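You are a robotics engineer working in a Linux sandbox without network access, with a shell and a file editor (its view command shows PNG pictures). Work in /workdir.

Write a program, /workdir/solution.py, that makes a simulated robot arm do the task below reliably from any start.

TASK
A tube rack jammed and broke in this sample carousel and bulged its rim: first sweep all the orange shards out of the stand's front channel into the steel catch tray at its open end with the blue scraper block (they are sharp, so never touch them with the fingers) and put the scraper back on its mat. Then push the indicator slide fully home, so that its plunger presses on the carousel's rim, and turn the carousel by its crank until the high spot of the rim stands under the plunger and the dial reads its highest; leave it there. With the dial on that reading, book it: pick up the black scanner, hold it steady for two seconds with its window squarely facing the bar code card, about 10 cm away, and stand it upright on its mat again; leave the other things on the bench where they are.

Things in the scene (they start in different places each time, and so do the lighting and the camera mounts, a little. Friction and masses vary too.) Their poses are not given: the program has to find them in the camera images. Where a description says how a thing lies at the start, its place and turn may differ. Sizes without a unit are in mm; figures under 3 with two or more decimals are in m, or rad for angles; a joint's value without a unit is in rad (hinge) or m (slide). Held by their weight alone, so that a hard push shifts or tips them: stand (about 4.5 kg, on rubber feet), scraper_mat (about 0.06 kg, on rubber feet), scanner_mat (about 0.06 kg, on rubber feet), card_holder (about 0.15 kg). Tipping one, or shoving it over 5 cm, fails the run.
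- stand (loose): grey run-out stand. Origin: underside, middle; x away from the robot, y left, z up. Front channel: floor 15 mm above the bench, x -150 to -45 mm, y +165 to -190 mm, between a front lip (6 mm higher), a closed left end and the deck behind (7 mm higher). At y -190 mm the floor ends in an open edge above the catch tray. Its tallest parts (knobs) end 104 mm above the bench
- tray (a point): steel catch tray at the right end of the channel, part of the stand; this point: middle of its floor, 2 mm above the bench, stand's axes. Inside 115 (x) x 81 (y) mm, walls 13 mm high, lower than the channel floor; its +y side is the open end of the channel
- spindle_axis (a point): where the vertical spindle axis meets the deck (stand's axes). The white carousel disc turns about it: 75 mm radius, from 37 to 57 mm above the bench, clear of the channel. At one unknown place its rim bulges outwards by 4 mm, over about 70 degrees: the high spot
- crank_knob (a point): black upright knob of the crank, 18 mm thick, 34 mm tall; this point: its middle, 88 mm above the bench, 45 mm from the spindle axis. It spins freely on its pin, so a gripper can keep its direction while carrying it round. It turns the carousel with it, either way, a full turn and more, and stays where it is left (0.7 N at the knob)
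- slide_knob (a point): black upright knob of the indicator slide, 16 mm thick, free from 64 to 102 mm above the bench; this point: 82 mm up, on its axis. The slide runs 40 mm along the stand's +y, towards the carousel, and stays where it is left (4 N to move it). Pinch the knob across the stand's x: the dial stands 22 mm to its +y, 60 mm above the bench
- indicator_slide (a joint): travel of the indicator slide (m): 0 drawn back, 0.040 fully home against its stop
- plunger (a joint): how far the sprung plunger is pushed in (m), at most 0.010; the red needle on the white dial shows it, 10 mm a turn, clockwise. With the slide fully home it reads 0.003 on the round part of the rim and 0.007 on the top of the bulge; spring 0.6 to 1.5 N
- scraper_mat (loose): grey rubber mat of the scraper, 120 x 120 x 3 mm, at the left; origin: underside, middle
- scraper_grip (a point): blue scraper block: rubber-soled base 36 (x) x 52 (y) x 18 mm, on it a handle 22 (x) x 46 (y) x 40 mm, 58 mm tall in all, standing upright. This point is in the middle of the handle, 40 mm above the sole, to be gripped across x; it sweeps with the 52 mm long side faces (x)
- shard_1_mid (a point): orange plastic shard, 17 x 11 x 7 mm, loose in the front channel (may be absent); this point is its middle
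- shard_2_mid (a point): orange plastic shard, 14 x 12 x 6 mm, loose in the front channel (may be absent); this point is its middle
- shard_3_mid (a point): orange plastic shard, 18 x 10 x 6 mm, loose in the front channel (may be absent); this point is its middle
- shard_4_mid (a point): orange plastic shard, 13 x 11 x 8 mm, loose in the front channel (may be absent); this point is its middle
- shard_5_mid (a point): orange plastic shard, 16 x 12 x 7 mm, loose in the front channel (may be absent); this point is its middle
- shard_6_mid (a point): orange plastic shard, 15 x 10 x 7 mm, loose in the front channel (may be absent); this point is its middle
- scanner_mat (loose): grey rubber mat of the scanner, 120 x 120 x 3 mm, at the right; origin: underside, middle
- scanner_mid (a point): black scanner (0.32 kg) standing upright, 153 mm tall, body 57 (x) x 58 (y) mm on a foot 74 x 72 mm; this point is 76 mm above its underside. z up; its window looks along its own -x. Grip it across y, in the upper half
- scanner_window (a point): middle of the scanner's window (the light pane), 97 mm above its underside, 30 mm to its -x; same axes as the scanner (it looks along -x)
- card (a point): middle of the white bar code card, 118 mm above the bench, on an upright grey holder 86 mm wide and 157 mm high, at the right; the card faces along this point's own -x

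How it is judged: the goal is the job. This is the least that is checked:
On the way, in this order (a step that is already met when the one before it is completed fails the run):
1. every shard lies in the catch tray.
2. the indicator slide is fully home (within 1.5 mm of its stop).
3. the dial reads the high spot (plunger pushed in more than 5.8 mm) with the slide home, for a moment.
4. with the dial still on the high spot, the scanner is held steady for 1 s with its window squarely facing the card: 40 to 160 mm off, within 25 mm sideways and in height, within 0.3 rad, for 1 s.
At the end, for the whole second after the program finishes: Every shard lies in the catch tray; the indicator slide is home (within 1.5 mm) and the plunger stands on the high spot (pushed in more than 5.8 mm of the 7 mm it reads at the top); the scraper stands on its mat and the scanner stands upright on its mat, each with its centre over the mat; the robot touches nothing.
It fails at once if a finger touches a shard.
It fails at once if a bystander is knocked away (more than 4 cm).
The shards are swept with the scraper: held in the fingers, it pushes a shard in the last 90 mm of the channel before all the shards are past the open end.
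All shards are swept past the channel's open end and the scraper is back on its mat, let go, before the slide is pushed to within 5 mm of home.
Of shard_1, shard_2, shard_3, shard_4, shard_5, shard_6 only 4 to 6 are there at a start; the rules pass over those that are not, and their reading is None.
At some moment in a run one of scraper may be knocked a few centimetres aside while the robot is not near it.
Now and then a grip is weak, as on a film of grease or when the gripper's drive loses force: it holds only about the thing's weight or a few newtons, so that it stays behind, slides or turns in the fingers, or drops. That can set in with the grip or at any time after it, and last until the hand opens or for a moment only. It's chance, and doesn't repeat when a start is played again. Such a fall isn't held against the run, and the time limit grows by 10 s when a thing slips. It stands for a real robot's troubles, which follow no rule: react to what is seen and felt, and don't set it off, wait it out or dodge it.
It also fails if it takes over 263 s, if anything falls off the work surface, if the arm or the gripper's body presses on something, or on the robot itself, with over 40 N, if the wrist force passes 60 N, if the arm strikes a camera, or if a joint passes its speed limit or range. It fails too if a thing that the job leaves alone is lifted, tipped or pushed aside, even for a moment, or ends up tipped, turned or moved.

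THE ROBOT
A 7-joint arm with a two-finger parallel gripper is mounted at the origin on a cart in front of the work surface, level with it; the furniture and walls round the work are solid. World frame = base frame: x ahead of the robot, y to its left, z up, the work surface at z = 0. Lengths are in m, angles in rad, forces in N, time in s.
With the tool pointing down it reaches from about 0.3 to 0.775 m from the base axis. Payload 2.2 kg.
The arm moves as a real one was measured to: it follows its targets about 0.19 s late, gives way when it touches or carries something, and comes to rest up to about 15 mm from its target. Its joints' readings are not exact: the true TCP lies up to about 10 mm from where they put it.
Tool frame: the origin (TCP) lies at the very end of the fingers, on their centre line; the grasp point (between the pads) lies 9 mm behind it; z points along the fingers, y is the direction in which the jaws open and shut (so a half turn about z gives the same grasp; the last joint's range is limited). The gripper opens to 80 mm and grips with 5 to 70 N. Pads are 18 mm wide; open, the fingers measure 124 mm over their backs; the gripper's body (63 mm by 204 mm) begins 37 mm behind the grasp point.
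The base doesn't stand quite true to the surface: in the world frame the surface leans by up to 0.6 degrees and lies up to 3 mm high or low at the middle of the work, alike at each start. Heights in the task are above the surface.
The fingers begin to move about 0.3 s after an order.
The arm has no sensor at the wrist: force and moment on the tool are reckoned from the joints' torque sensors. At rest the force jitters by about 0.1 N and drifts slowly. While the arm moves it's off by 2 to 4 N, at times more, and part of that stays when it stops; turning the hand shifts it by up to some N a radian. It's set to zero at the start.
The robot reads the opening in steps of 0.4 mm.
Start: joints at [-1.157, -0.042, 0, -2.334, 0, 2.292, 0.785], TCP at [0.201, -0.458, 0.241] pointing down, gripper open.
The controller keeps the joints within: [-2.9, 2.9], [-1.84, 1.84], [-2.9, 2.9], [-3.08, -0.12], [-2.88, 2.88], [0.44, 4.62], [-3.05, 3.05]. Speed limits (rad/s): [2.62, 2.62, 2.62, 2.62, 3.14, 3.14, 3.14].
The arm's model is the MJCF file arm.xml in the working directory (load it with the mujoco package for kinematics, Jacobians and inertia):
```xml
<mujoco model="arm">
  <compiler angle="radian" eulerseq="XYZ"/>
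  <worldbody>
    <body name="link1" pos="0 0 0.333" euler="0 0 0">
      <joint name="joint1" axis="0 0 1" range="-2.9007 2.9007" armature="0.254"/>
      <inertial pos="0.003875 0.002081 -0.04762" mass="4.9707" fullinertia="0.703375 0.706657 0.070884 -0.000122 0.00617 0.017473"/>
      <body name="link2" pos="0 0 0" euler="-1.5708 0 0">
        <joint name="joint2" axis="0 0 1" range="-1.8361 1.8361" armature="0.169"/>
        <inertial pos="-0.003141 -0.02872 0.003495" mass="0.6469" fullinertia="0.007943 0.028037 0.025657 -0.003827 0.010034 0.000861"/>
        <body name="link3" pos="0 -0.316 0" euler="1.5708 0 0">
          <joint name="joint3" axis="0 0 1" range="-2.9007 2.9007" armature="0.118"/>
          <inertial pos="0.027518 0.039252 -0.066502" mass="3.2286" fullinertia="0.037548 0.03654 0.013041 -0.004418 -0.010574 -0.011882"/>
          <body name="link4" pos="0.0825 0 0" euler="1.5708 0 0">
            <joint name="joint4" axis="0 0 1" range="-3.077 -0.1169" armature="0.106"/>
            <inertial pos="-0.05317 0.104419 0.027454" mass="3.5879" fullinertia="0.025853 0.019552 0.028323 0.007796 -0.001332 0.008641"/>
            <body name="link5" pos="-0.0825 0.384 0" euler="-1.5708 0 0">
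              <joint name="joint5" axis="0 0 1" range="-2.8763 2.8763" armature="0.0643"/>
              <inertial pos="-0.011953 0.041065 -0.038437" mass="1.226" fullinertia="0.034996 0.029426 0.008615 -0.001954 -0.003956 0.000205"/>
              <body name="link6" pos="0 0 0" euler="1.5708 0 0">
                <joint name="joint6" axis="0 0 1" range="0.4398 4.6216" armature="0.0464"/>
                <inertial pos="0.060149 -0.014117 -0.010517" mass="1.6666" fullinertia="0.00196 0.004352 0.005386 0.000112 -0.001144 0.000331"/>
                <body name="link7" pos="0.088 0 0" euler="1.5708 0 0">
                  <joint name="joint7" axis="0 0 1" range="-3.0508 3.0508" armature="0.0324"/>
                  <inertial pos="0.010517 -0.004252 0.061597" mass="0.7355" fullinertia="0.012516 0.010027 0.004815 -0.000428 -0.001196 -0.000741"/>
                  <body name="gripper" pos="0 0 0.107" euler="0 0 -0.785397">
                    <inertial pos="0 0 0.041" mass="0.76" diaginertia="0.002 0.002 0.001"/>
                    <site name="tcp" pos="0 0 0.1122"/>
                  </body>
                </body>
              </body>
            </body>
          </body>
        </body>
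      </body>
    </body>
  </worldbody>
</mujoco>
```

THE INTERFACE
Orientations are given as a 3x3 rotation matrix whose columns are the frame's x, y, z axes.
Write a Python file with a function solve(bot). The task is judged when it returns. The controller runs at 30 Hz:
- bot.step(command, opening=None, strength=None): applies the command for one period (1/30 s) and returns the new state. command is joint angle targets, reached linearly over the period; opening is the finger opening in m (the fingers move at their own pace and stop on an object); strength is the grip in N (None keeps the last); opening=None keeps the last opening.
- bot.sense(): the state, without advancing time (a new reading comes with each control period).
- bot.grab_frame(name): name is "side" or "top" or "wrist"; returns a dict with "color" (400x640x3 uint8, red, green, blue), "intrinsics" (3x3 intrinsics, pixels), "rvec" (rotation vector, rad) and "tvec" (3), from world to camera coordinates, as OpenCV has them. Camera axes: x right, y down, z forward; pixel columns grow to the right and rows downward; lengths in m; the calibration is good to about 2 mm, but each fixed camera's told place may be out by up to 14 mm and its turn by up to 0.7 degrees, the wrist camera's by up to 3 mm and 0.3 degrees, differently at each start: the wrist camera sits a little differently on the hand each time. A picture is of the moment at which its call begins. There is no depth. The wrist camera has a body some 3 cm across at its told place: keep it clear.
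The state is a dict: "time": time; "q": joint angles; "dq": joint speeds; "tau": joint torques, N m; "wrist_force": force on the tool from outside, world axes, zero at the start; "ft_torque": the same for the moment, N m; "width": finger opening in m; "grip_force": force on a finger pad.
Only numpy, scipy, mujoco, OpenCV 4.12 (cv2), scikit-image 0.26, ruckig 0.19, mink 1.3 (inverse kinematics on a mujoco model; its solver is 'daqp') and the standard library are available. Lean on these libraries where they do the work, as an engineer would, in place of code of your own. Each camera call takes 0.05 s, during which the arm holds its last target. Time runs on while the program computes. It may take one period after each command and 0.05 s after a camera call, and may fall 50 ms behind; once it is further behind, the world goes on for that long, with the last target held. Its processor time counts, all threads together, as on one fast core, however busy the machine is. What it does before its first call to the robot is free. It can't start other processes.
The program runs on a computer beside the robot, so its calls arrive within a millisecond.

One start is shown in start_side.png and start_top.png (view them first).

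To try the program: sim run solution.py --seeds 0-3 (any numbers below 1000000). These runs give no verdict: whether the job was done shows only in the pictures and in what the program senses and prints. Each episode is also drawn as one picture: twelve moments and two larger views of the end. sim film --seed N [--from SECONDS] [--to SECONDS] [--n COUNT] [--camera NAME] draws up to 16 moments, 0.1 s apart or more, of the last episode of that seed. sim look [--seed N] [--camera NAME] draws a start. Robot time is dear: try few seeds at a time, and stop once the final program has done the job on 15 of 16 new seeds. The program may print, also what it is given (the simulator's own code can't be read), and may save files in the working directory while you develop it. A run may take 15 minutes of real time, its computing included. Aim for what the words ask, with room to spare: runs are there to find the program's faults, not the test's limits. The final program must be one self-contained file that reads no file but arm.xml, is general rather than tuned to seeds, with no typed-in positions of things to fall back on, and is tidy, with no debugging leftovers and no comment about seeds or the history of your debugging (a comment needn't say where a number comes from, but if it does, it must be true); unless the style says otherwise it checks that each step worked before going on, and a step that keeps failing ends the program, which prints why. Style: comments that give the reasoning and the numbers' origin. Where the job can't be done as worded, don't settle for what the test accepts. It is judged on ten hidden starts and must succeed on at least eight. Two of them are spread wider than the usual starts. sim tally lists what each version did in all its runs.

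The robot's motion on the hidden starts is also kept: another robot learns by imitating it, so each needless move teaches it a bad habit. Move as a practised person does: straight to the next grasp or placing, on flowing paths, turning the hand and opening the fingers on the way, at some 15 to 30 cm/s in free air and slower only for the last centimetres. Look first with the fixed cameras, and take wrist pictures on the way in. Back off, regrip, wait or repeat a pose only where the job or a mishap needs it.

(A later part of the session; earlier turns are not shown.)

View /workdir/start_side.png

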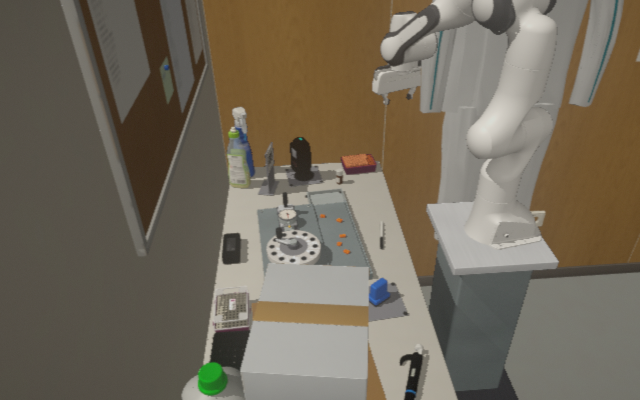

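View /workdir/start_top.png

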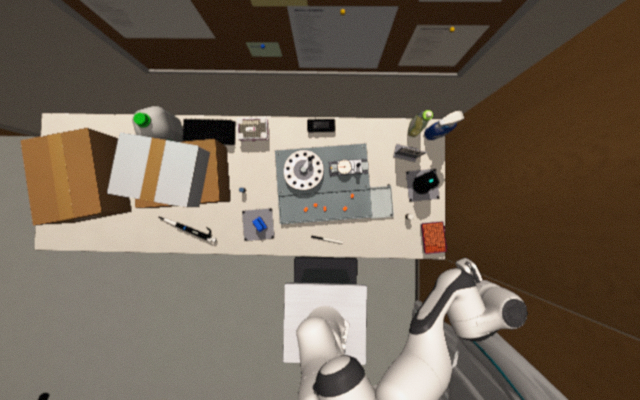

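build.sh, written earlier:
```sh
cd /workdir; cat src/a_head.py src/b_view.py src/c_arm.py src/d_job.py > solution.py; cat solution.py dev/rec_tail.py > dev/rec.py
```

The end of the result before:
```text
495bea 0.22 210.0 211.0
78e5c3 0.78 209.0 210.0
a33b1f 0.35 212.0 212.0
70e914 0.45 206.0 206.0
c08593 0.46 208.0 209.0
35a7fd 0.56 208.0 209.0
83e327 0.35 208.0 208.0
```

```bash
cd /workdir; PYTHONPATH=dev python - <<'E'
from ed import *
between('d_job.py','# Heights of the TCP.','OVER_KNOBS,','''# Heights of the TCP. The fingertips stay 27 mm above the scraper's sole, over three times the
# height of a shard; on the scanner they go as deep as the gripper's body allows, less 6 mm.
SCRAPER_GRIP_Z, SCANNER_GRIP_Z, SLIDE_GRIP_Z, CRANK_GRIP_Z = 0.027, 0.113, 0.076, 0.081
# The sole is carried at twice a shard's height. If the block slides down to the floor from there,
# 15 mm of its handle stay between the pads and keep it upright.
SCRAPER_CARRY_Z = FLOOR_Z + 0.016 + SCRAPER_GRIP_Z
''')
between('d_job.py',"                view, pose = self.wrist_view(), arm.pose\n","            self.look_for_scraper()",'''                view, pose = self.wrist_view(), arm.pose
                self.blade = blade_end(view)
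                if self.blade is not None:
                    end = view.on_plane(self.blade, pose[2] - SCRAPER_GRIP_Z + SOLE)
                    self.blade_offset = (end - pose[:2]) @ heading(pose[3]) - HALF_BLADE
                    return
''')
between('d_job.py',"    def check_scraper","    def scraper_pose",'''    def check_scraper(self, view):
        """Held firmly, the block's end stays put within a pixel; 5 are a slip of 1.5 to 4 mm."""
        end = blade_end(view)
        if end is None or abs(end[1] - self.blade[1]) > 5:
            raise Slipped

''')
sub('d_job.py',("self.blade_picture, self.pane","self.blade, self.pane"),
('''        clear_z = carry_z - 0.008
        arrival = self.hop(goal, carry_z, min(arm.goal[2] + 0.008, clear_z), clear_z, speed=0.24)
''','''        clear_z = carry_z - 0.006
        arrival = self.hop(goal, carry_z, clear_z, clear_z, speed=0.24)
'''),
("        if not self.play(arrival - 0.15, look):","        if not (self.play(arrival - 0.15, look) or look(self.wrist_view())):"))
sub('b_view.py',("def find_shards(",'''def blade_end(view):
    """The pixel at which the held scraper's base ends on the wrist camera's side; None if it's gone."""
    for patch in blobs(view.tinted("blue"), 5000):
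        return patch[patch[:, 1] <= np.percentile(patch[:, 1], 1)].mean(axis=0)
    return None


def find_shards('''))
E
sh dev/build.sh; sed -i "s/p\[1\]<.23 and p\[2\]>.06,.5,.03/p[1]<.23 and p[2]>.052,.5,.0232/; s/-.1<p\[1\]<0 and p\[2\]>.06,.1,.024/-.1<p[1]<0 and p[2]>.052,.2,.0232/; s/p\[2\]>.13,.1,.057/p[2]>.13,.15,.056/" dev/f1.py; cat dev/rec.py dev/f1.py > dev/recf.py; sim run dev/recf.py --seeds 8-9 | cut -c1-200
```

```text
seed 8: ran (30.26 s, 0.09 s of it while the program computed)
  peaks (forces smoothed over 0.04 s; joint_speed as a share of its limit): {'wrist_N': 27.18, 'joint_speed': 0.82}
  printed:
      FAULT carry 5.64
    the scraper slipped
      FAULT back 13.19
    the scraper slipped
    channel swept
    the scraper is off its mat
    stopped: the hand has run into something
    t 28.8583
    rec a198ca cal [ 0.      0.0072  0.0015  0.0007  0.0136 -0.0019  0.0003  0.0009  0.0011  0.0013  0.0005 -0.0014 -0.0008  0.5754  0.0059  0.0021  0.0014  0.0043  0.0594 -0.0514  0.0039] 100
seed 9: ran (33.07 s, 0.09 s of it while the program computed)
  peaks (forces smoothed over 0.04 s; joint_speed as a share of its limit): {'wrist_N': 20.07, 'joint_speed': 0.79}
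  printed:
      FAULT carry 5.86
    the scraper slipped
      FAULT back 13.57
    the scraper slipped
    the scraper slipped
    channel swept
    the scraper is off its mat
    stopped: the hand has run into something
    t 31.675
    rec 799514 cal [ 0.      0.0048  0.0033 -0.0004  0.0132 -0.0032  0.0013  0.0004 -0.0008  0.0011 -0.0021 -0.0013 -0.      0.5667  0.0015  0.0033  0.0014  0.0038  0.0589  0.1547  0.0043] 83
seed 8 drawn, picture: /workdir/pics/film_31_8.png
seed 9 drawn, picture: /workdir/pics/film_31_9.png
2 run
```

```bash
cd /workdir; python dev/show.py 799514 12 33;sim film --seed 8 --from 27 --to 28.8 --n 4 --camera side
```

View /workdir/pics/p.png

View /workdir/pics/w.png

```text
picture: /workdir/pics/part_2_8.png
```

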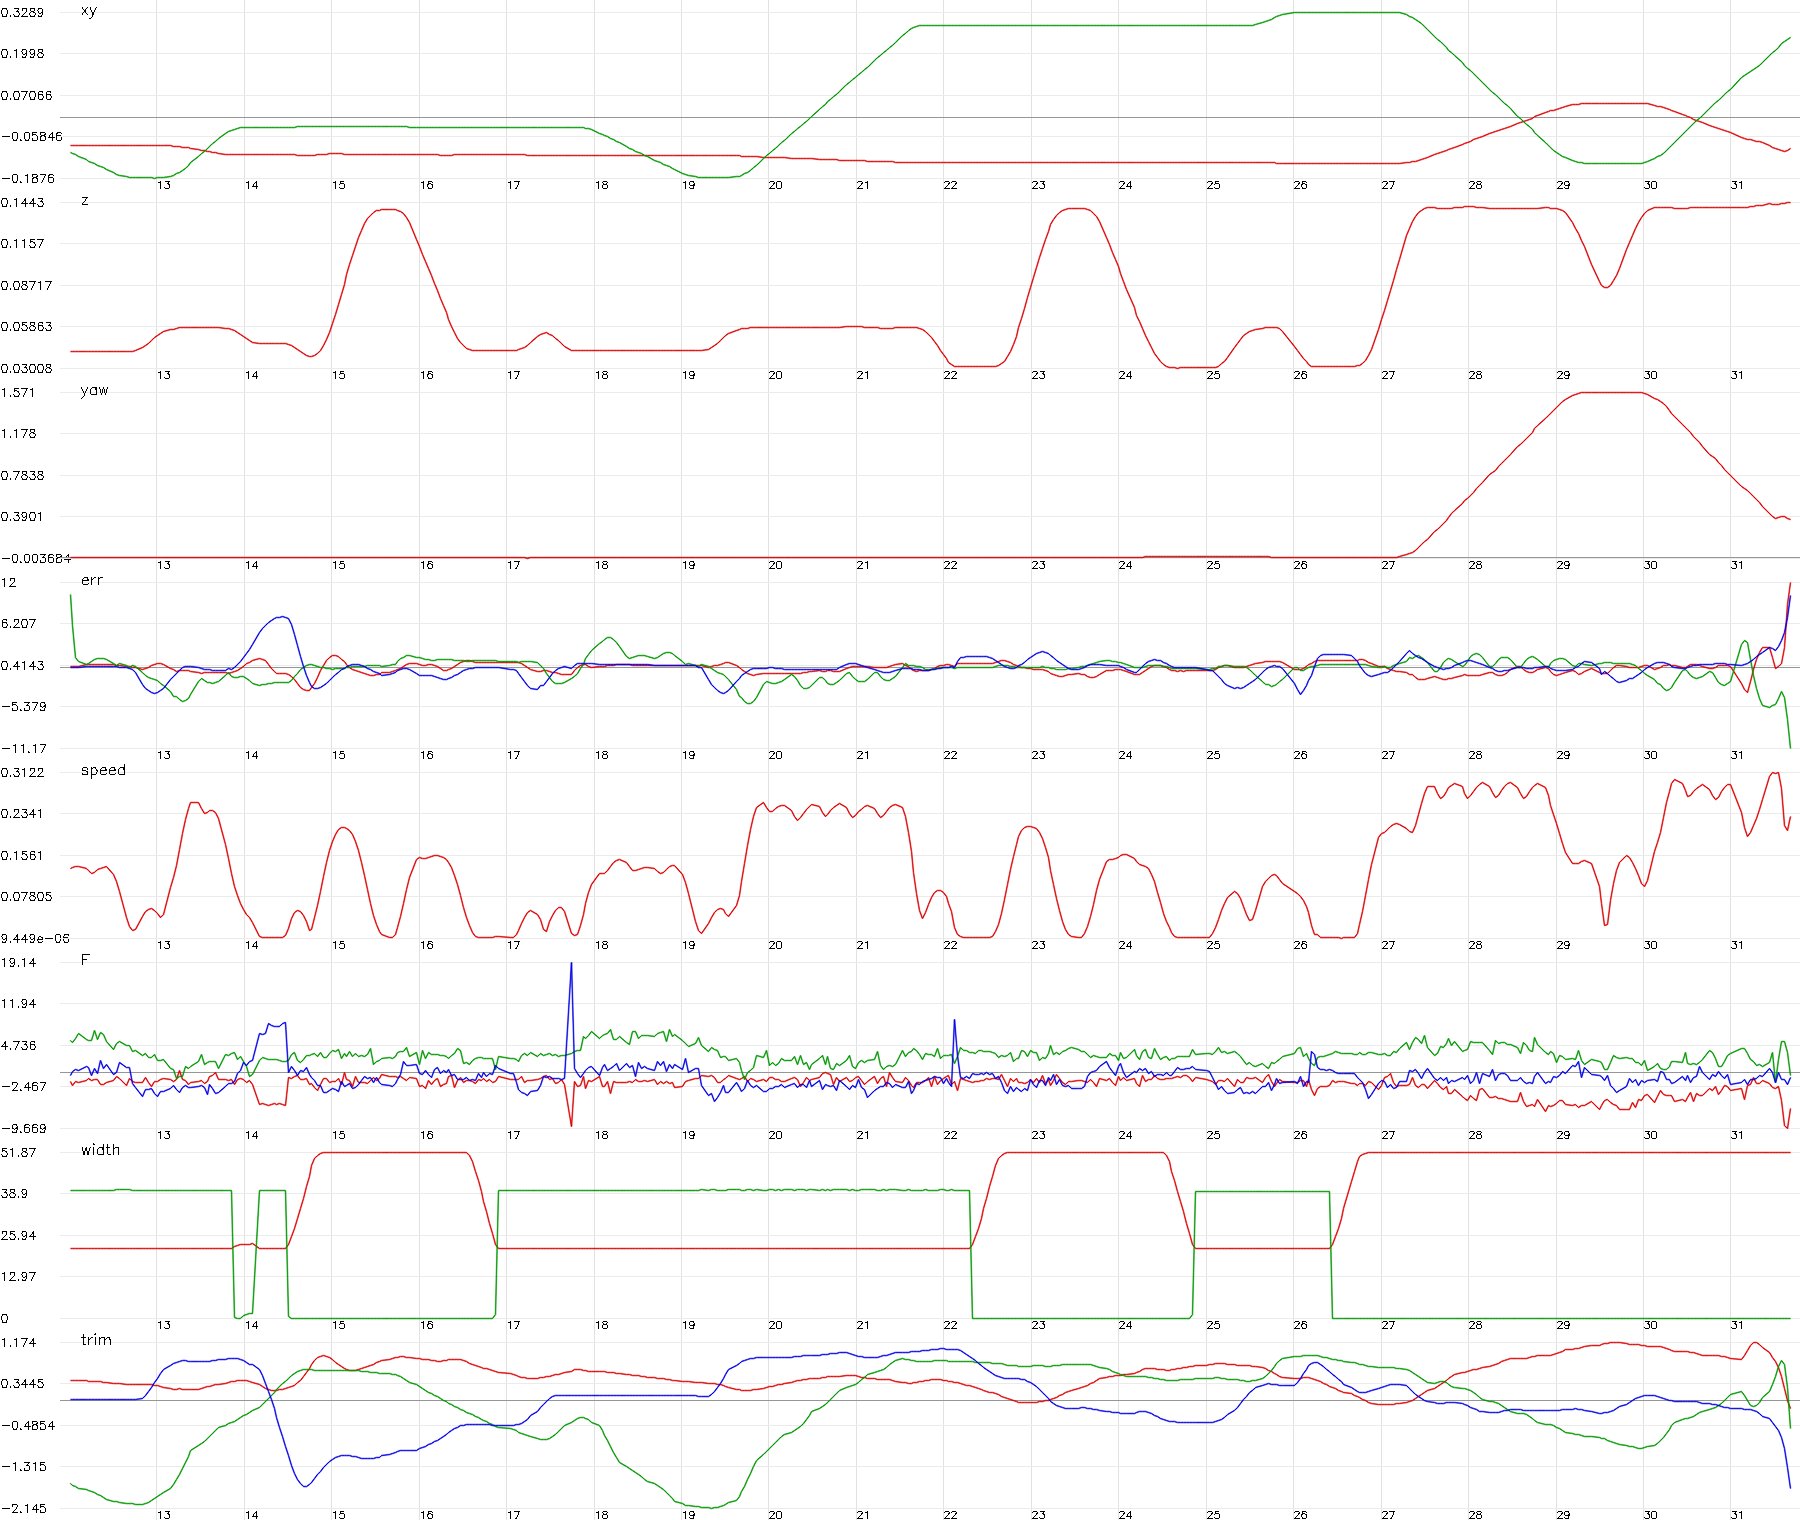

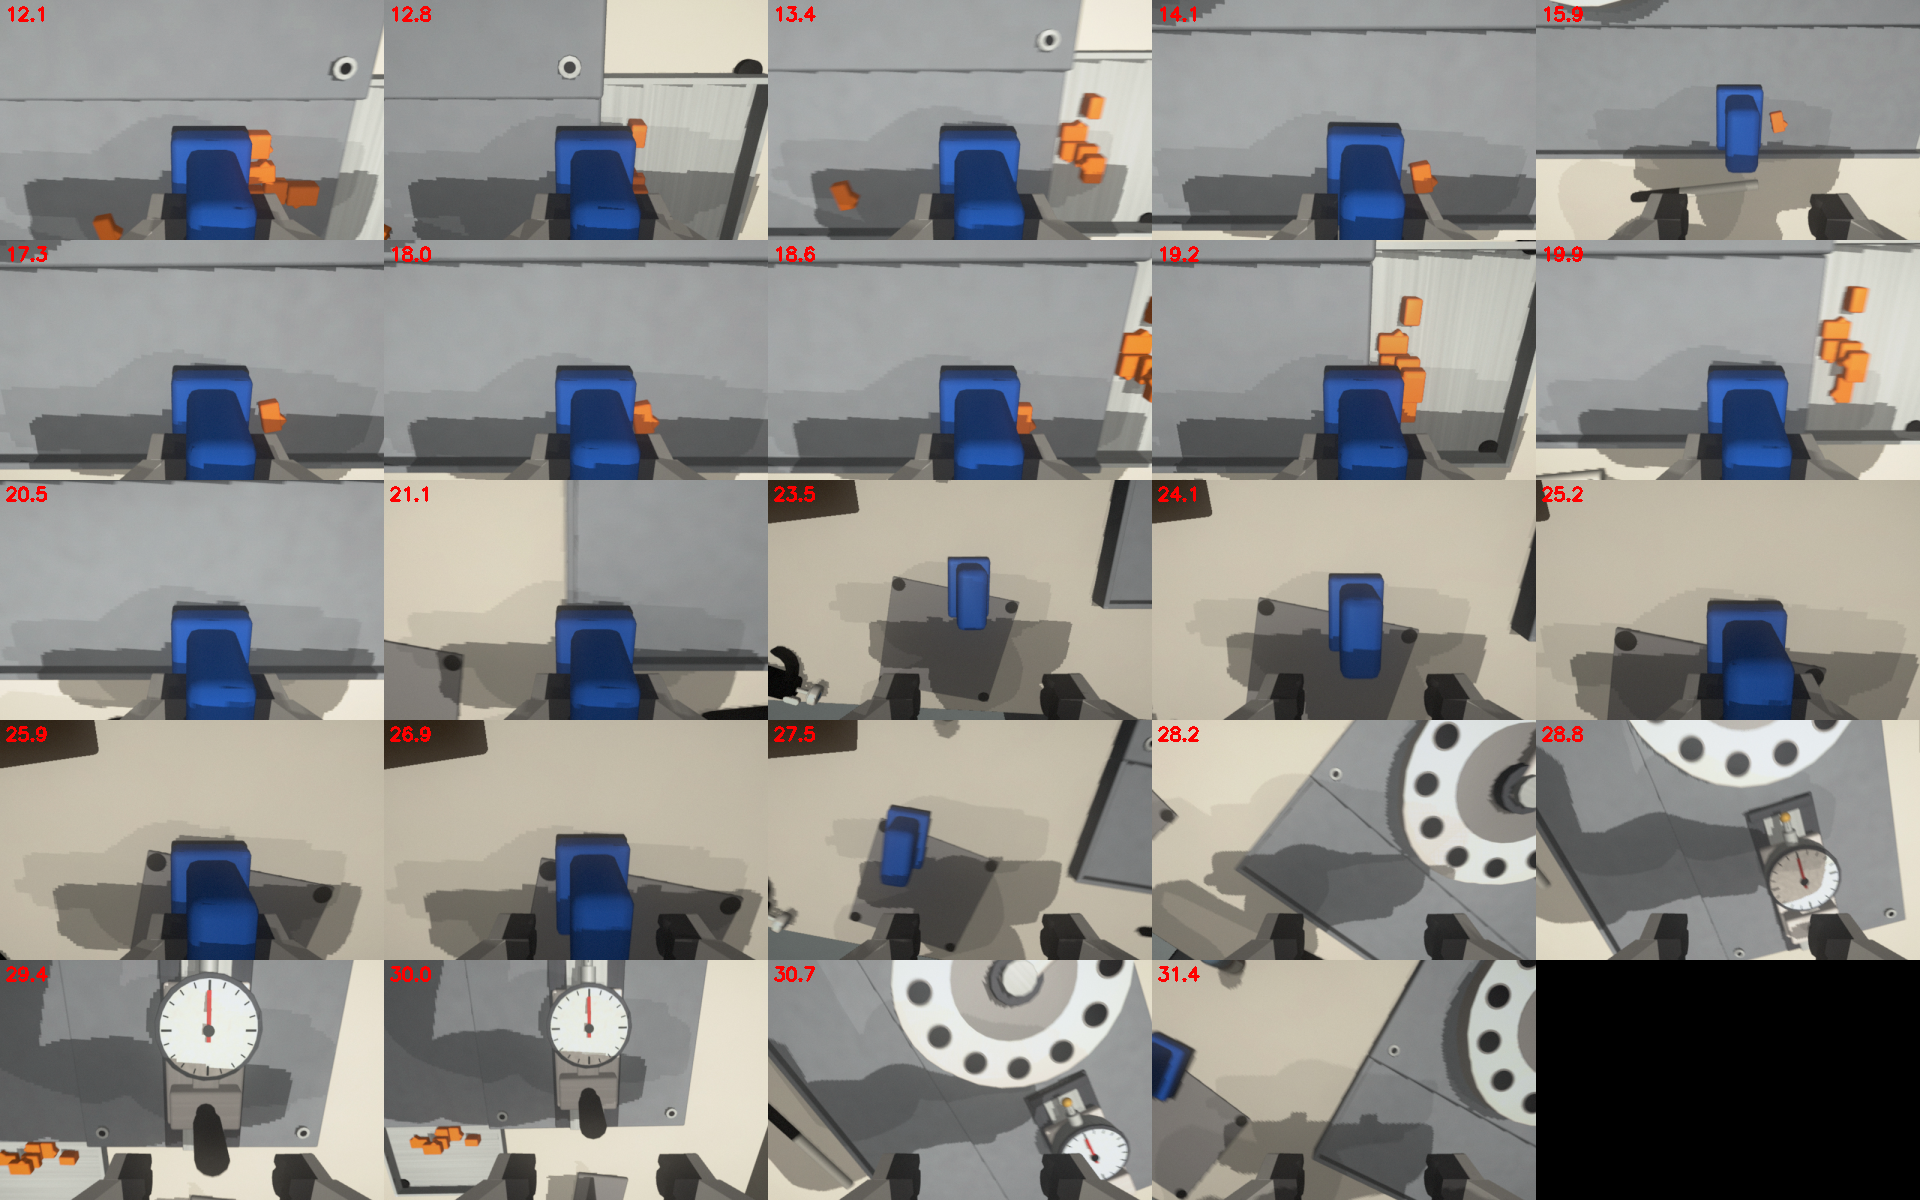

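```bash
cd /workdir; PYTHONPATH=dev python - <<'E'
from ed import *
sub('c_arm.py',('''    MOVING = [0, 1, 3, 4, 5, 6]         # joint 3 stays at zero, which keeps the elbow up
''','''    # The spare freedom keeps joints 3 and 5 near zero: elbow up and forearm untwisted.
    POSTURE_COST = np.array([0, 0, 0.01, 0, 0.01, 0, 0])
'''),
("self.elbow_task = mink.PostureTask(MODEL, cost=[0, 0, 0.05, 0, 0, 0, 0])","self.elbow_task = mink.PostureTask(MODEL, cost=self.POSTURE_COST)"),
('''        speed, acceleration = np.zeros(7), np.zeros(7)
        for joints, rate in ((speed, (after - before) / (2 * self.PERIOD)),
                             (acceleration, (after - 2 * pose + before) / self.PERIOD ** 2)):
            turning = rot_z(pose[3]) @ [0, -rate[4], rate[3]]
            joints[self.MOVING] = np.linalg.solve(tip[:, self.MOVING], np.r_[lean @ rate[:3], lean @ turning])
''','''        inverse = np.linalg.solve(tip.T @ tip + np.diag(self.POSTURE_COST ** 2), tip.T)
        speed, acceleration = (
            inverse @ np.r_[lean @ rate[:3], lean @ rot_z(pose[3]) @ [0, -rate[4], rate[3]]]
            for rate in ((after - before) / (2 * self.PERIOD), (after - 2 * pose + before) / self.PERIOD ** 2))
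'''),
('''        guided = np.r_[lean @ (self.yielding * (lean.T @ tip[:3] @ lag)), 0, 0, 0]
        lag[self.MOVING] -= np.linalg.solve(tip[:, self.MOVING], guided)
''','''        lag -= inverse[:, :3] @ lean @ (self.yielding * (lean.T @ tip[:3] @ lag))
'''))
E
sh dev/build.sh; cat > dev/t_tilt.py <<'E'
from load import *
from armsim import Sim
for goal in ([-.12,.33],[-.2,.37],[-.28,.34],[-.07,.27]):
    bot=Sim([.712,1.05,.77,.8,.9,.72,.324],[2,1,.2,.7,.5,.5,.2],2.6,.066);cal=Calibration(np.array([.56,.02,.05]),0);cal.state[16:18]=[.006,-.004];cal.state[:7]=[0,.005,.005,0,.013,-.003,0]
    j=Job.__new__(Job);j.arm=arm=Arm(bot,cal);j.held_width=None;L=[];tk=arm.tick
    def tick(): tk();L.append(np.r_[arm.held_back*1000,abs(arm.state['dq']),arm.state['q']])
    arm.tick=tick
    arm.move(.045,-.15,.14,1.57);j.play();print(np.max(L,0)[:8].round(2),np.max(np.abs(L),0)[8:].round(2));L.clear()
    a=j.hop(np.r_[goal,.03,0],.14,.11,.075);arm.tilt_to(.52,a-1.1);j.play(arm.end+.1);print(goal,np.max(L,0)[:8].round(2),L[-1][8:].round(2),(arm.pose-arm.goal).round(4));L.clear()
    arm.tilt_to(0,arm.clock+.2);j.hop(np.r_[.045,-.15,.076,1.57],.14,.07,.11);j.play();print('   ',np.max(L,0)[:8].round(2))
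R,V=load('799514');I=[]
for v in V:
    if 20.9<v.t<21.9: print(v.t,blade_end(v));im=v.color.copy();im[v.tinted('blue')>0,0]=200;I.append(im)
save('a',grid(I,3))
E
python dev/t_tilt.py
```

View /workdir/pics/a.png

```text
[1.76 0.47 0.39 0.01 0.49 0.01 0.14 0.88] [1.16 0.45 0.   2.42 0.   2.44 1.05]
[-0.12, 0.33] [18.44  4.72  1.09  4.41  0.69  2.66  1.63  3.89] [ 1.47  0.69 -0.64 -2.42  0.14  3.34  1.59] [0.0014 0.0044 0.0002 0.0056]
    [28.79  3.48  1.3   3.04  0.51  1.21  1.53  1.82]
[1.76 0.47 0.39 0.01 0.49 0.01 0.14 0.88] [1.16 0.45 0.   2.42 0.   2.44 1.05]
Traceback (most recent call last):
  File "/workdir/dev/t_tilt.py", line 9, in <module>
    a=j.hop(np.r_[goal,.03,0],.14,.11,.075);arm.tilt_to(.52,a-1.1);j.play(arm.end+.1);print(goal,np.max(L,0)[:8].round(2),L[-1][8:].round(2),(arm.pose-arm.goal).round(4));L.clear()
                                                                   ~~~~~~^^^^^^^^^^^^
  File "<string>", line 922, in play
load.Failure: the hand has run into something
```

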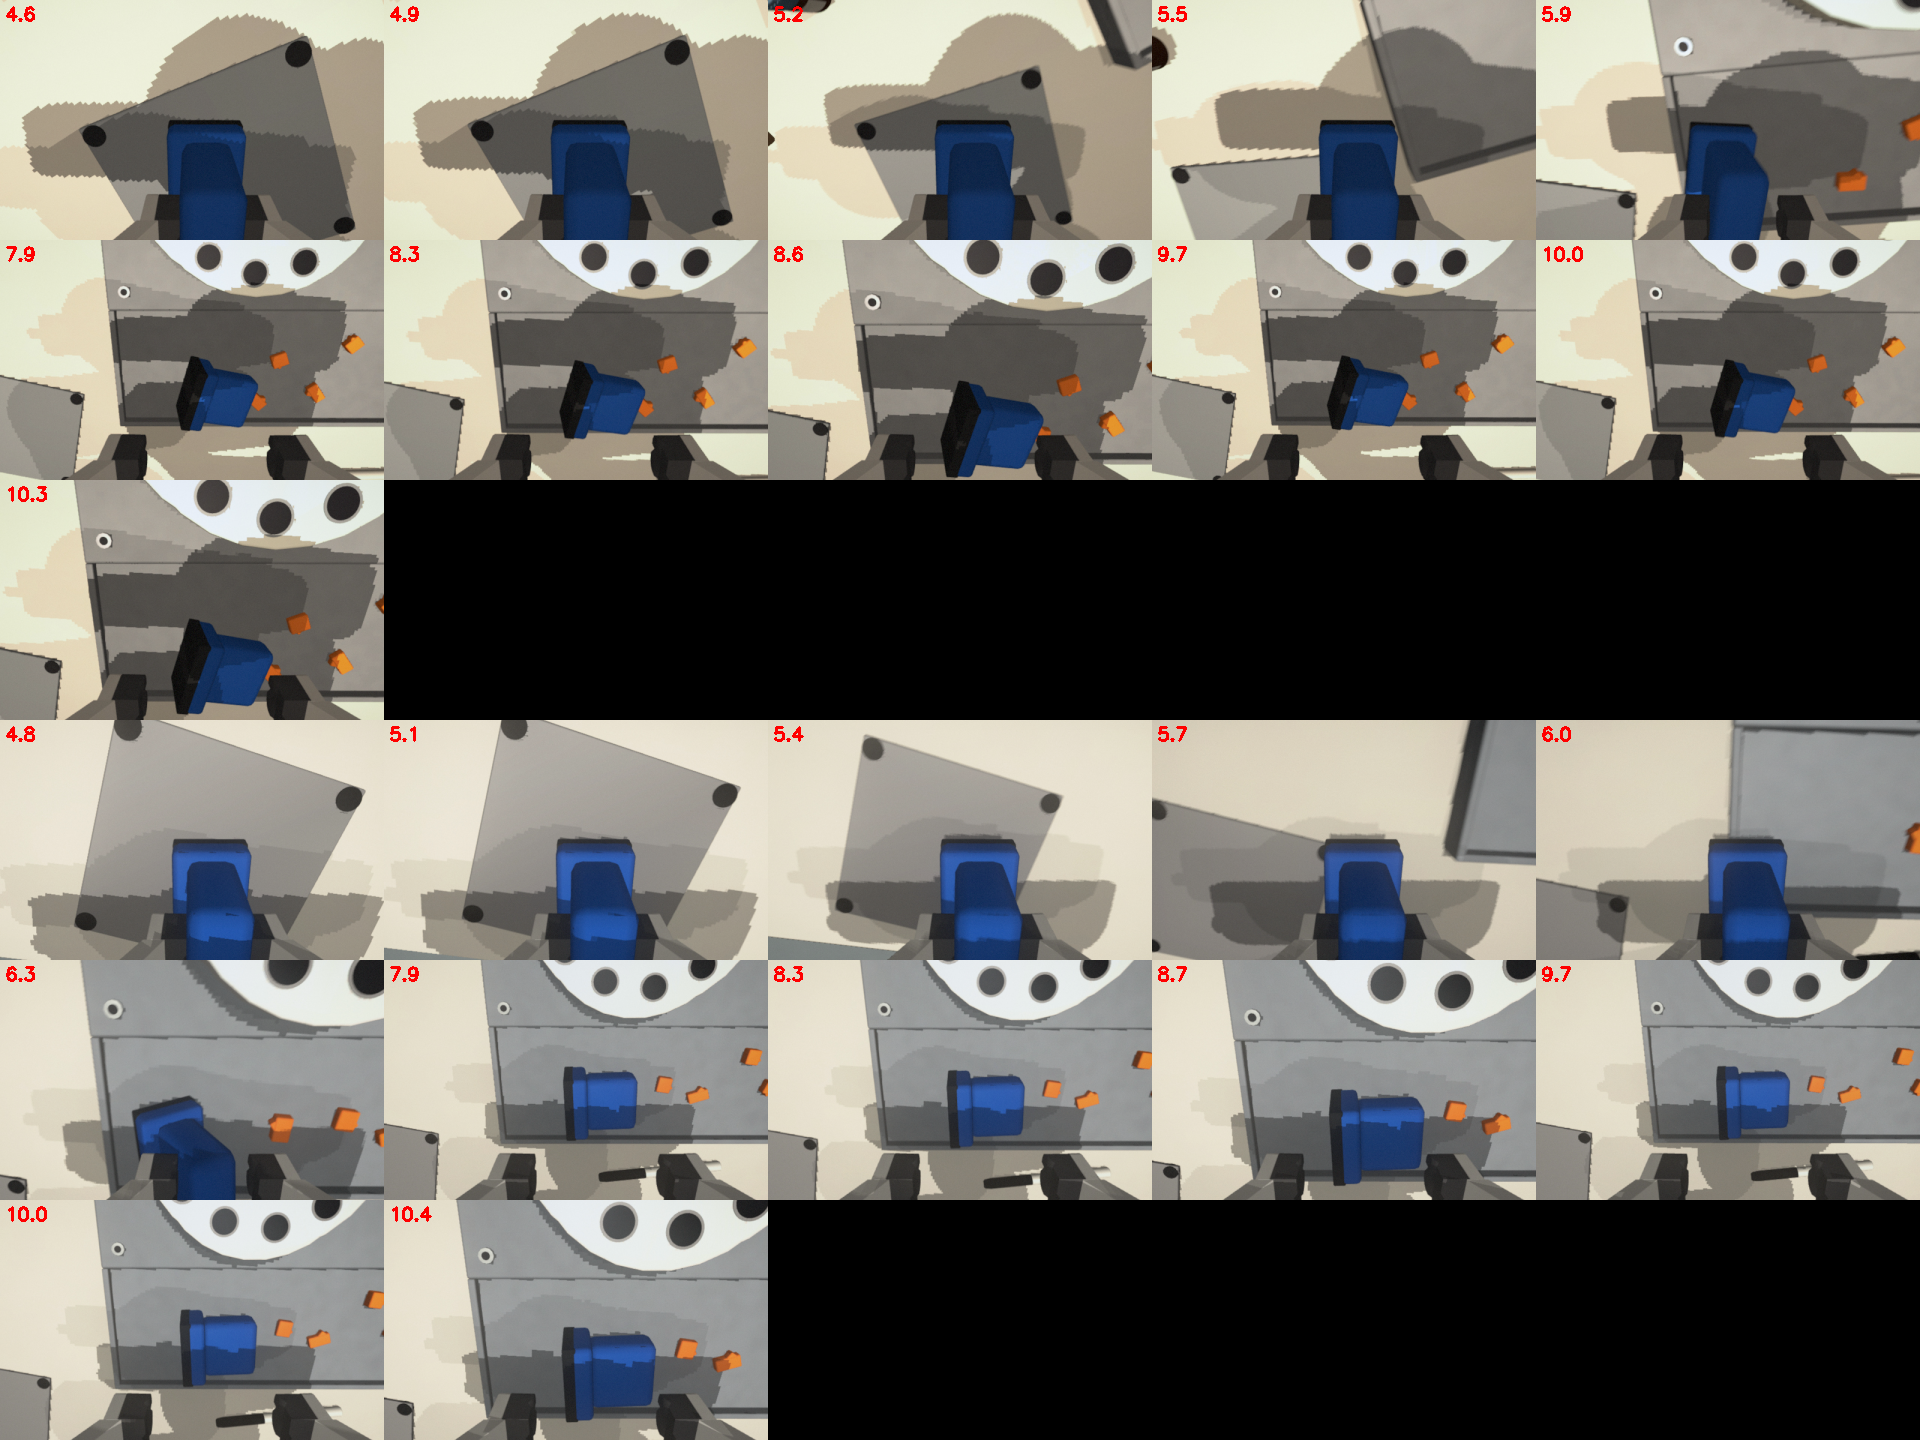

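```bash
cd /workdir && cat src/a_head.py src/c_arm.py
```

```bash
cd /workdir && cat src/d_job.py
```

```bash
cd /workdir && cat src/b_view.py
```

```bash
cd /workdir && cat dev/t_tilt.py dev/f1.py dev/rec_tail.py dev/load.py dev/ed.py; sim tally
```

```text
"""Sweep the shards, gauge the carousel's high spot and book the reading.

All planning is done in the stand's frame (x away from the robot, y left, z up from the bench).
The top camera gives a first plan of the bench. On the way in, wrist pictures of the stand's
screws and holes calibrate arm, camera and stand against each other, to about a millimetre.
A hand pose is (x, y, z, yaw) of the TCP, pointing down; yaw is the heading of the tool's x axis,
the side on which the wrist camera sits. The jaws close at right angles to it.

Numbers marked "task" are from the task description, those marked "measured" from wrist pictures
or logged motions of this cell. Lengths are in m, angles in rad.
"""
from collections import deque
from functools import cached_property
from itertools import product

import cv2
import mink
import mujoco
import numpy as np
from ruckig import InputParameter, Ruckig, Trajectory
from scipy.interpolate import CubicSpline
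from scipy.optimize import least_squares

cv2.setNumThreads(1)                    # processor time counts over all threads

# Stand, task.
FLOOR_Z, DECK_Z, DISC_Z, KNOB_TOP = 0.015, 0.022, 0.057, 0.104
CHANNEL_X = (-0.150, -0.045)
CHANNEL_Y = (-0.190, 0.165)             # open end, closed end
DISC_RADIUS, BULGE, BULGE_HALF_ARC = 0.075, 0.004, np.radians(35)
CRANK_RADIUS, SLIDE_TRAVEL = 0.045, 0.040
DIAL_TURN, DIAL_ROUND, DIAL_HIGH = 0.010, 0.003, 0.007
# Stand, measured. The dial's hub and the slide's knob are given for the slide drawn back.
SPINDLE = np.array([0.045, 0.060])
SCREWS = np.array([[x, y, 0.0245] for x in (-0.030, 0.120) for y in (-0.175, 0.155)])
HOLE_RING, HOLE_PITCH = 0.060, np.pi / 6
HUB = np.array([0.045, -0.1047, 0.060])
SLIDE_KNOB = np.array([0.045, -0.1555])
# What stands up at the stand's right end with the slide home, as (x0, x1, y0, y1, top).
STAND_PARTS = np.array([[-0.155, 0.135, -0.190, 0.170, 0.025],      # deck, with its screw heads
                        [-0.158, -0.037, -0.274, -0.190, 0.015],    # tray
                        [0.018, 0.072, -0.190, 0.000, 0.029],       # rail
                        [0.018, 0.072, -0.135, 0.000, KNOB_TOP]])   # carriage, knob and dial
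# Loose things, task.
MAT_Z = 0.003
SCRAPER_BASE = np.array([0.036, 0.052, 0.018])
SCRAPER_HANDLE = np.array([0.022, 0.046, 0.058])    # its z is the overall height
SCANNER_HEIGHT, SCANNER_WEIGHT, FOOT_RADIUS = 0.153, 0.32 * 9.81, 0.037
WINDOW_AHEAD, WINDOW_Z = 0.030, 0.097
CARD_Z, HOLDER_HEIGHT, HOLDER_HALF_WIDTH = 0.118, 0.157, 0.043
# Scanner, measured: its width at the pads, and its lamp's place ahead of and left of its axis.
SCANNER_WIDTH, LAMP = 0.055, np.array([0.007, 0.003, 0])
# Gripper, task.
BODY_OUTLINE = np.array([-0.032, 0.032, -0.102, 0.102])
FINGER_DELAY = 0.3


class Failure(Exception):
    """A step that could not be completed; the message says why."""


def wrap(angle, period=2 * np.pi):
    return (angle + period / 2) % period - period / 2


def heading(angle):
    return np.stack([np.cos(angle), np.sin(angle)], axis=-1)


def rot_z(angle):
    c, s = np.cos(angle), np.sin(angle)
    return np.array([[c, -s, 0], [s, c, 0], [0, 0, 1]])


def rotation(rotvec):
    return cv2.Rodrigues(np.array(rotvec, float))[0]


def tool_axes(yaw, tilt):
    """The tool pointing down, then tilted about its jaws' axis so that its camera side rises."""
    return rot_z(yaw) @ rotation([0, -tilt, 0]) * [1, -1, -1]


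def place(points, pose):
    """Points given in a thing's own frame, with the thing at pose (x, y, yaw)."""
    return points @ rot_z(pose[2]).T + [pose[0], pose[1], 0]


def at_height(xy, z):
    return np.concatenate([xy, np.broadcast_to(z, np.shape(xy)[:-1])[..., None]], axis=-1)


def rectangle(x0, x1, y0, y1, z):
    """Corners, anticlockwise from above."""
    return np.array([[x0, y0, z], [x1, y0, z], [x1, y1, z], [x0, y1, z]])


def gap_to_box(xy, box):
    """Distance from points to the rectangle (x0, x1, y0, y1)."""
    return np.linalg.norm(xy - np.clip(xy, box[0:4:2], box[1:4:2]), axis=-1)


def holes(phase):
    return at_height(SPINDLE + HOLE_RING * heading(phase + HOLE_PITCH * np.arange(12)), DISC_Z)


# ---------------------------------------------------------------- calibration

MODEL = mujoco.MjModel.from_xml_path("arm.xml")
DATA = mujoco.MjData(MODEL)


def tcp_frame(q):
    """Axes and place of the TCP in the base frame."""
    DATA.qpos[:] = q
    mujoco.mj_kinematics(MODEL, DATA)
    return DATA.site_xmat[0].reshape(3, 3).copy(), DATA.site_xpos[0].copy()


class Calibration:
    """Kalman filter over all that lies between the joint readings and the stand.

    Its state: joint offsets, the wrist camera's shift and turn, the stand's place and turn in the
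    base frame, the phase of the carousel's holes, and the age that motion blur gives a picture.
    It is fed the black marks of the stand.
    """
    JOINTS, SHIFT, TURN, PLACE, LEAN = slice(0, 7), slice(7, 10), slice(10, 13), slice(13, 16), slice(16, 19)
    PHASE, AGE = 19, 20
    MARK_SIZES = np.array([0.015] * 12 + [0.005] * 4)       # holes, screws (measured)

    def __init__(self, stand, phase):
        self.state = np.r_[np.zeros(13), stand[:2], 0, 0, 0, stand[2], phase, 0]
        # Spreads from the task's error bounds. An offset of joint 1 only looks like a moved stand.
        spread = ([0] + [0.007] * 6 + [0.0017] * 3 + [0.003] * 3
                  + [0.015, 0.015, 0.003] + [0.006, 0.006, 0.015] + [0.05, 0.005])
        self.cov = np.diag(np.square(spread))
        self.marks_used = 0
        self.holes_moved = False        # once the carousel is turned, only the screws count

    @property
    def phase(self):
        return self.state[self.PHASE]

    def hand(self, q):
        """The hand's pose (x, y, z, yaw) on the stand."""
        axes, tcp = tcp_frame(q + self.state[self.JOINTS])
        back = rotation(self.state[self.LEAN]).T
        ahead = back @ axes[:, 0]
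        return np.r_[back @ (tcp - self.state[self.PLACE]), np.arctan2(ahead[1], ahead[0])]

    def camera(self, told, sensed, state):
        """Axes and origin, on the stand, of the wrist camera that is told to be at `told`."""
        read_axes, read_tcp = tcp_frame(sensed["q"])
        axes, tcp = tcp_frame(sensed["q"] - state[self.AGE] * sensed["dq"] + state[self.JOINTS])
        back, fix = rotation(state[self.LEAN]).T, axes @ read_axes.T
        origin = tcp + fix @ (told.origin - read_tcp) + axes @ state[self.SHIFT]
        return back @ fix @ told.axes @ rotation(state[self.TURN]), back @ (origin - state[self.PLACE])

    def observe(self, frame, sensed):
        """The wrist picture as a view in the stand's frame, after learning from its marks."""
        told, view = View.as_told(frame), View.as_told(frame)

        def predict(state):
            view.axes, view.origin = self.camera(told, sensed, state)
            return view.project(np.vstack([holes(state[self.PHASE]), SCREWS]))

        if len(view.spots):
            expected = predict(self.state)
            slopes = np.stack([(predict(self.state + 1e-5 * unit) - expected) / 1e-5
                               for unit in np.eye(len(self.state))], axis=-1)
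            spots, marks = self.pair_up(view, expected, slopes)
            if len(marks):
                slope = slopes[marks].reshape(-1, len(self.state))
                self.cov[self.PLACE, self.PLACE] += np.eye(3) * 0.0002 ** 2     # for the joints' play
                gain = np.linalg.solve(slope @ self.cov @ slope.T + np.eye(len(slope)) * 0.7 ** 2,
                                       slope @ self.cov).T                     # 0.7 pixels of noise
                before = self.state
                for _ in range(2):      # twice, as the first step can be centimetres long
                    miss = (view.spots[spots, :2] - predict(self.state)[marks]).ravel()
                    self.state = before + gain @ (miss + slope @ (self.state - before))
                self.cov = self.cov - gain @ slope @ self.cov
                self.marks_used += len(marks)
        predict(self.state)
        return view

    def pair_up(self, view, expected, slopes):
        """Which spot is which mark: the plausible common shift that pairs the most of them."""
        points = np.vstack([holes(self.phase), SCREWS])
        pixel = (points - view.origin) @ view.axes[:, 2] / view.intrinsics[0, 0]
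        spread = np.sqrt(np.einsum("mik,kl,mil->m", slopes, self.cov, slopes)) * pixel
        shifts = np.stack([view.on_plane(view.spots[:, :2], p[2]) - p[:2] for p in points], axis=1)
        size = view.spots[:, 2:] * pixel / self.MARK_SIZES
        size[:, :12] *= not self.holes_moved
        spots, marks = np.nonzero((size > 0.7) & (size < 1.45)
                                  & (np.linalg.norm(shifts, axis=-1) < 0.002 + 2.5 * spread))
        if len(spots) == 0:
            return spots, marks
        shifts = shifts[spots, marks]
        tolerance = 0.005 if self.marks_used == 0 else 0.003
        apart = np.linalg.norm(shifts[:, None] - shifts, axis=-1)
        agree = apart[np.argmin(np.minimum(apart, tolerance).sum(axis=1))] < tolerance
        # Wide gates can pair a few spots by chance, so the first fix needs five marks.
        if self.marks_used == 0 and agree.sum() < 5:
            agree[:] = False
        return spots[agree], marks[agree]


# ---------------------------------------------------------------- motion

FREE_SPEED, TURN_SPEED = 0.28, 1.2      # m/s, rad/s


class Stroke:
    """One smooth rest-to-rest displacement. Overlapping strokes add up to a flowing path."""

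    def __init__(self, shift, speed=FREE_SPEED, shape=None, length=None):
        """`shape` maps progress, 0 to 1, to a displacement, for a curve `length` long."""
        self.shift, self.start = np.array(shift, float), 0.0
        self.shape = shape or (lambda share: share * self.shift)
        length = max(length or np.linalg.norm(self.shift[:3]), abs(shift[3]) * speed / TURN_SPEED, 1e-5)
        limits = InputParameter(1)
        limits.current_position, limits.target_position = [0], [1]
        limits.max_velocity, limits.max_acceleration, limits.max_jerk = (
            [speed / length], [0.8 / length], [4.0 / length])
        self.profile = Trajectory(1)
        Ruckig(1).calculate(limits, self.profile)
        self.duration = self.profile.duration

    @classmethod
    def bowed(cls, shift, bow, speed):
        """A parabola whose middle lies `bow` (x, y) off the straight line, run at an even pace."""
        shares = np.linspace(0, 1, 40)[:, None]
        points = shares * shift + 4 * shares * (1 - shares) * np.r_[bow, 0, 0]
        steps = np.linalg.norm(np.diff(points[:, :3], axis=0), axis=1) + 1e-9
        curve = CubicSpline(np.r_[0, np.cumsum(steps)] / steps.sum(), points)
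        return cls(shift, speed, curve, steps.sum())

    def at(self, time):
        share = np.clip((time - self.start) / self.duration, 0, 1)
        return self.shape(self.profile.at_time(share * self.profile.duration)[0][0])

    def time_to(self, share):
        """How long the stroke takes to cover this share of its way."""
        times = np.linspace(0, self.profile.duration, 30)
        covered = [self.profile.at_time(t)[0][0] for t in times]
        return np.interp(share, covered, times) * self.duration / self.profile.duration

    @property
    def end(self):
        return self.start + self.duration


class Arm:
    """Plays strokes on the arm and makes up for its lag, friction and sag.

    The arm's model was fitted to logged motions: after a dead time it pulls towards its target
    with springs and dampers at the joints and at the flange, against dry friction in each joint.
    """
    PERIOD, DEAD_TIME = 1 / 30, 0.07
    JOINT_SPRING, JOINT_DAMPER = np.diag([40, 30, 50, 25, 35, 25, 10]), np.diag([5.5, 7, 5, 5.7, 3, 2.5, 1.2])
    FLANGE_SPRING, FLANGE_DAMPER = np.diag([400] * 3 + [15] * 3), np.diag([37] * 3 + [2] * 3)
    FRICTION = np.array([0.71, 1.05, 0.7, 0.78, 0.7, 0.72, 0.32])
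    SAG = 2.5                           # N of the hand's weight that the arm does not hold up itself
    # Feedback on the TCP (force, moment), tuned on that model. The trim is capped, so the arm stays soft.
    EXTRA_SPRING, TRIM_RATE, TRIM_MAX = (np.repeat(pair, 3) for pair in ((200, 10), (800, 40), (3.0, 0.6)))
    # The spare freedom keeps joints 3 and 5 near zero: elbow up and forearm untwisted.
    POSTURE_COST = np.array([0, 0, 0.01, 0, 0.01, 0, 0])

    def __init__(self, bot, calibration):
        self.bot, self.calibration, self.state = bot, calibration, bot.sense()
        self.clock, self.strokes = 0.0, []
        self.rest = calibration.hand(self.state["q"])       # the pose that the strokes add to
        self.tilts = []                 # strokes for the hand's tilt, which is mostly zero
        self.applied = [calibration.state.copy(), calibration.state.copy()]
        self.opening, self.strength = None, None
        self.push = np.zeros(3)         # force that the hand is to exert, N
        self.yielding = np.zeros(3)     # 1 for each axis on which a contact guides the hand
        self.wrench, self.trim, self.friction = np.zeros(3), np.zeros(6), np.zeros(7)
        self.history = deque([(self.state["time"], self.state["q"])], maxlen=10)
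        self.last_time, self.held_back = self.state["time"], 0.0
        self.configuration = mink.Configuration(MODEL, self.state["q"])
        self.reach_task = mink.FrameTask("tcp", "site", position_cost=1.0, orientation_cost=0.5)
        self.elbow_task = mink.PostureTask(MODEL, cost=self.POSTURE_COST)
        self.elbow_task.set_target(np.zeros(7))

    @property
    def pose(self):
        return self.calibration.hand(self.state["q"])

    @property
    def goal(self):
        return self.rest + sum(stroke.shift for stroke in self.strokes)

    @property
    def end(self):
        return max([self.clock] + [stroke.end for stroke in self.strokes])

    def planned(self, time):
        return self.rest + sum(stroke.at(time) for stroke in self.strokes)

    def add(self, stroke, start=None):
        stroke.start = max(self.clock, self.clock if start is None else start)
        self.strokes.append(stroke)
        return stroke

    def move(self, x=None, y=None, z=None, yaw=None, speed=FREE_SPEED, start=None):
        """Add a stroke that takes the named coordinates of the goal to new values."""
        shift = [0 if new is None else new - old for new, old in zip((x, y, z, yaw), self.goal)]
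        return self.add(Stroke(shift, speed), start)

    def steer(self, goal, by):
        """Bend the motion under way towards a corrected goal; returns when that is nearly done.

        The correction is spread over the time up to `by`, unless it needs longer.
        """
        stroke = Stroke(goal - self.goal)
        stroke.duration = max(stroke.duration, 0.3, by - self.clock)
        size = np.linalg.norm(stroke.shift * [1, 1, 1, 0.05])   # a turn, at 5 cm from the axis
        return self.add(stroke).start + stroke.time_to(max(1 - 0.004 / max(size, 1e-6), 0))

    def brake(self, duration=0.3, only_height=False):
        """Drop the strokes, or only those straight up or down, and come smoothly to rest."""
        dropped = [s for s in self.strokes if not (only_height and s.shift[[0, 1, 3]].any())]
        here, ahead = (sum((s.at(self.clock + t) for s in dropped), np.zeros(4)) for t in (0, 0.01))
        self.rest, self.strokes = self.rest + here, [s for s in self.strokes if s not in dropped]
        self.add(Coast((ahead - here) / 0.01 * duration, duration))

    def tilt_to(self, angle, start=0.0):
        stroke = Stroke([0, 0, 0, angle - sum(s.shift[3] for s in self.tilts)])
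        stroke.start = max(self.clock, start)
        self.tilts.append(stroke)

    def grip(self, opening, strength=None):
        self.opening, self.strength = opening, strength

    def joints_for(self, pose, tilt):
        """Joint readings that put the hand at this pose on the stand."""
        # A new calibration is eased in over half a second, so that it does not jolt the arm.
        self.applied[0] += 0.25 * (self.calibration.state - self.applied[0])
        self.applied[1] += 0.25 * (self.applied[0] - self.applied[1])
        state = self.applied[1]
        lean = rotation(state[Calibration.LEAN])
        self.reach_task.set_target(mink.SE3.from_rotation_and_translation(
            mink.SO3.from_matrix(lean @ tool_axes(pose[3], tilt)), lean @ pose[:3] + state[Calibration.PLACE]))
        for _ in range(2):
            step = mink.solve_ik(self.configuration, [self.reach_task, self.elbow_task], 1.0, "daqp", 1e-6)
            self.configuration.integrate_inplace(step, 1.0)
        return self.configuration.q - state[Calibration.JOINTS], lean

    def tick(self):
        """One control period."""
        now = self.bot.sense()["time"]
        # The plan keeps time through a camera call, but waits through any longer pause.
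        self.clock += self.PERIOD + min(now - self.last_time, 0.06)
        for stroke in [s for s in self.strokes if s.end < self.clock - self.PERIOD]:
            self.rest = self.rest + stroke.shift
            self.strokes.remove(stroke)
        before, pose, after = (np.r_[self.planned(t), sum(s.at(t)[3] for s in self.tilts)]
                               for t in self.clock + self.PERIOD * np.array([-1, 0, 1]))
        q, lean = self.joints_for(pose[:4], pose[4])

        DATA.qpos[:] = q
        mujoco.mj_forward(MODEL, DATA)
        tip, flange, inertia = np.zeros((6, 7)), np.zeros((6, 7)), np.zeros(7)
        mujoco.mj_jacSite(MODEL, DATA, tip[:3], tip[3:], 0)
        mujoco.mj_jacBody(MODEL, DATA, flange[:3], flange[3:], MODEL.body("gripper").id)
        inverse = np.linalg.solve(tip.T @ tip + np.diag(self.POSTURE_COST ** 2), tip.T)
        speed, acceleration = (
            inverse @ np.r_[lean @ rate[:3], lean @ rot_z(pose[3]) @ [0, -rate[4], rate[3]]]
            for rate in ((after - before) / (2 * self.PERIOD), (after - 2 * pose + before) / self.PERIOD ** 2))
        mujoco.mj_mulM(MODEL, DATA, inertia, acceleration)

        times, past = zip(*self.history)
        due = np.array([np.interp(self.state["time"] - self.DEAD_TIME, times, j) for j in np.transpose(past)])
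        lag = due - self.state["q"]
        self.held_back = np.linalg.norm(tip[:3] @ lag)
        # Where a contact guides the hand, being off the plan is no error to work against.
        lag -= inverse[:, :3] @ lean @ (self.yielding * (lean.T @ tip[:3] @ lag))
        error = tip @ lag
        self.trim = (self.trim + self.PERIOD * self.TRIM_RATE * error).clip(-self.TRIM_MAX, self.TRIM_MAX)
        self.wrench += 0.3 * (lean @ self.push - self.wrench)
        self.friction += 0.6 * (0.95 * self.FRICTION * np.tanh(speed / 0.02 + lag / 0.004) - self.friction)
        wrench = self.trim + self.EXTRA_SPRING * error + np.r_[self.wrench + [0, 0, self.SAG], 0, 0, 0]
        torque = ((self.JOINT_DAMPER + flange.T @ self.FLANGE_DAMPER @ flange) @ speed
                  + inertia + self.friction + tip.T @ wrench)
        target = q + np.linalg.solve(self.JOINT_SPRING + flange.T @ self.FLANGE_SPRING @ flange, torque)

        self.state = self.bot.step(target, self.opening, self.strength)
        self.last_time = self.state["time"]
        self.history.append((self.last_time, q))


class Coast:
    """Stands in for a stroke: slows evenly to rest from the speed run / duration."""

    def __init__(self, run, duration):
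        self.shift, self.duration, self.start = run / 2, duration, 0.0

    def at(self, time):
        share = min((time - self.start) / self.duration, 1)
        return self.shift * (2 * share - 2 * share ** 3 + share ** 4)

    @property
    def end(self):
        return self.start + self.duration
```

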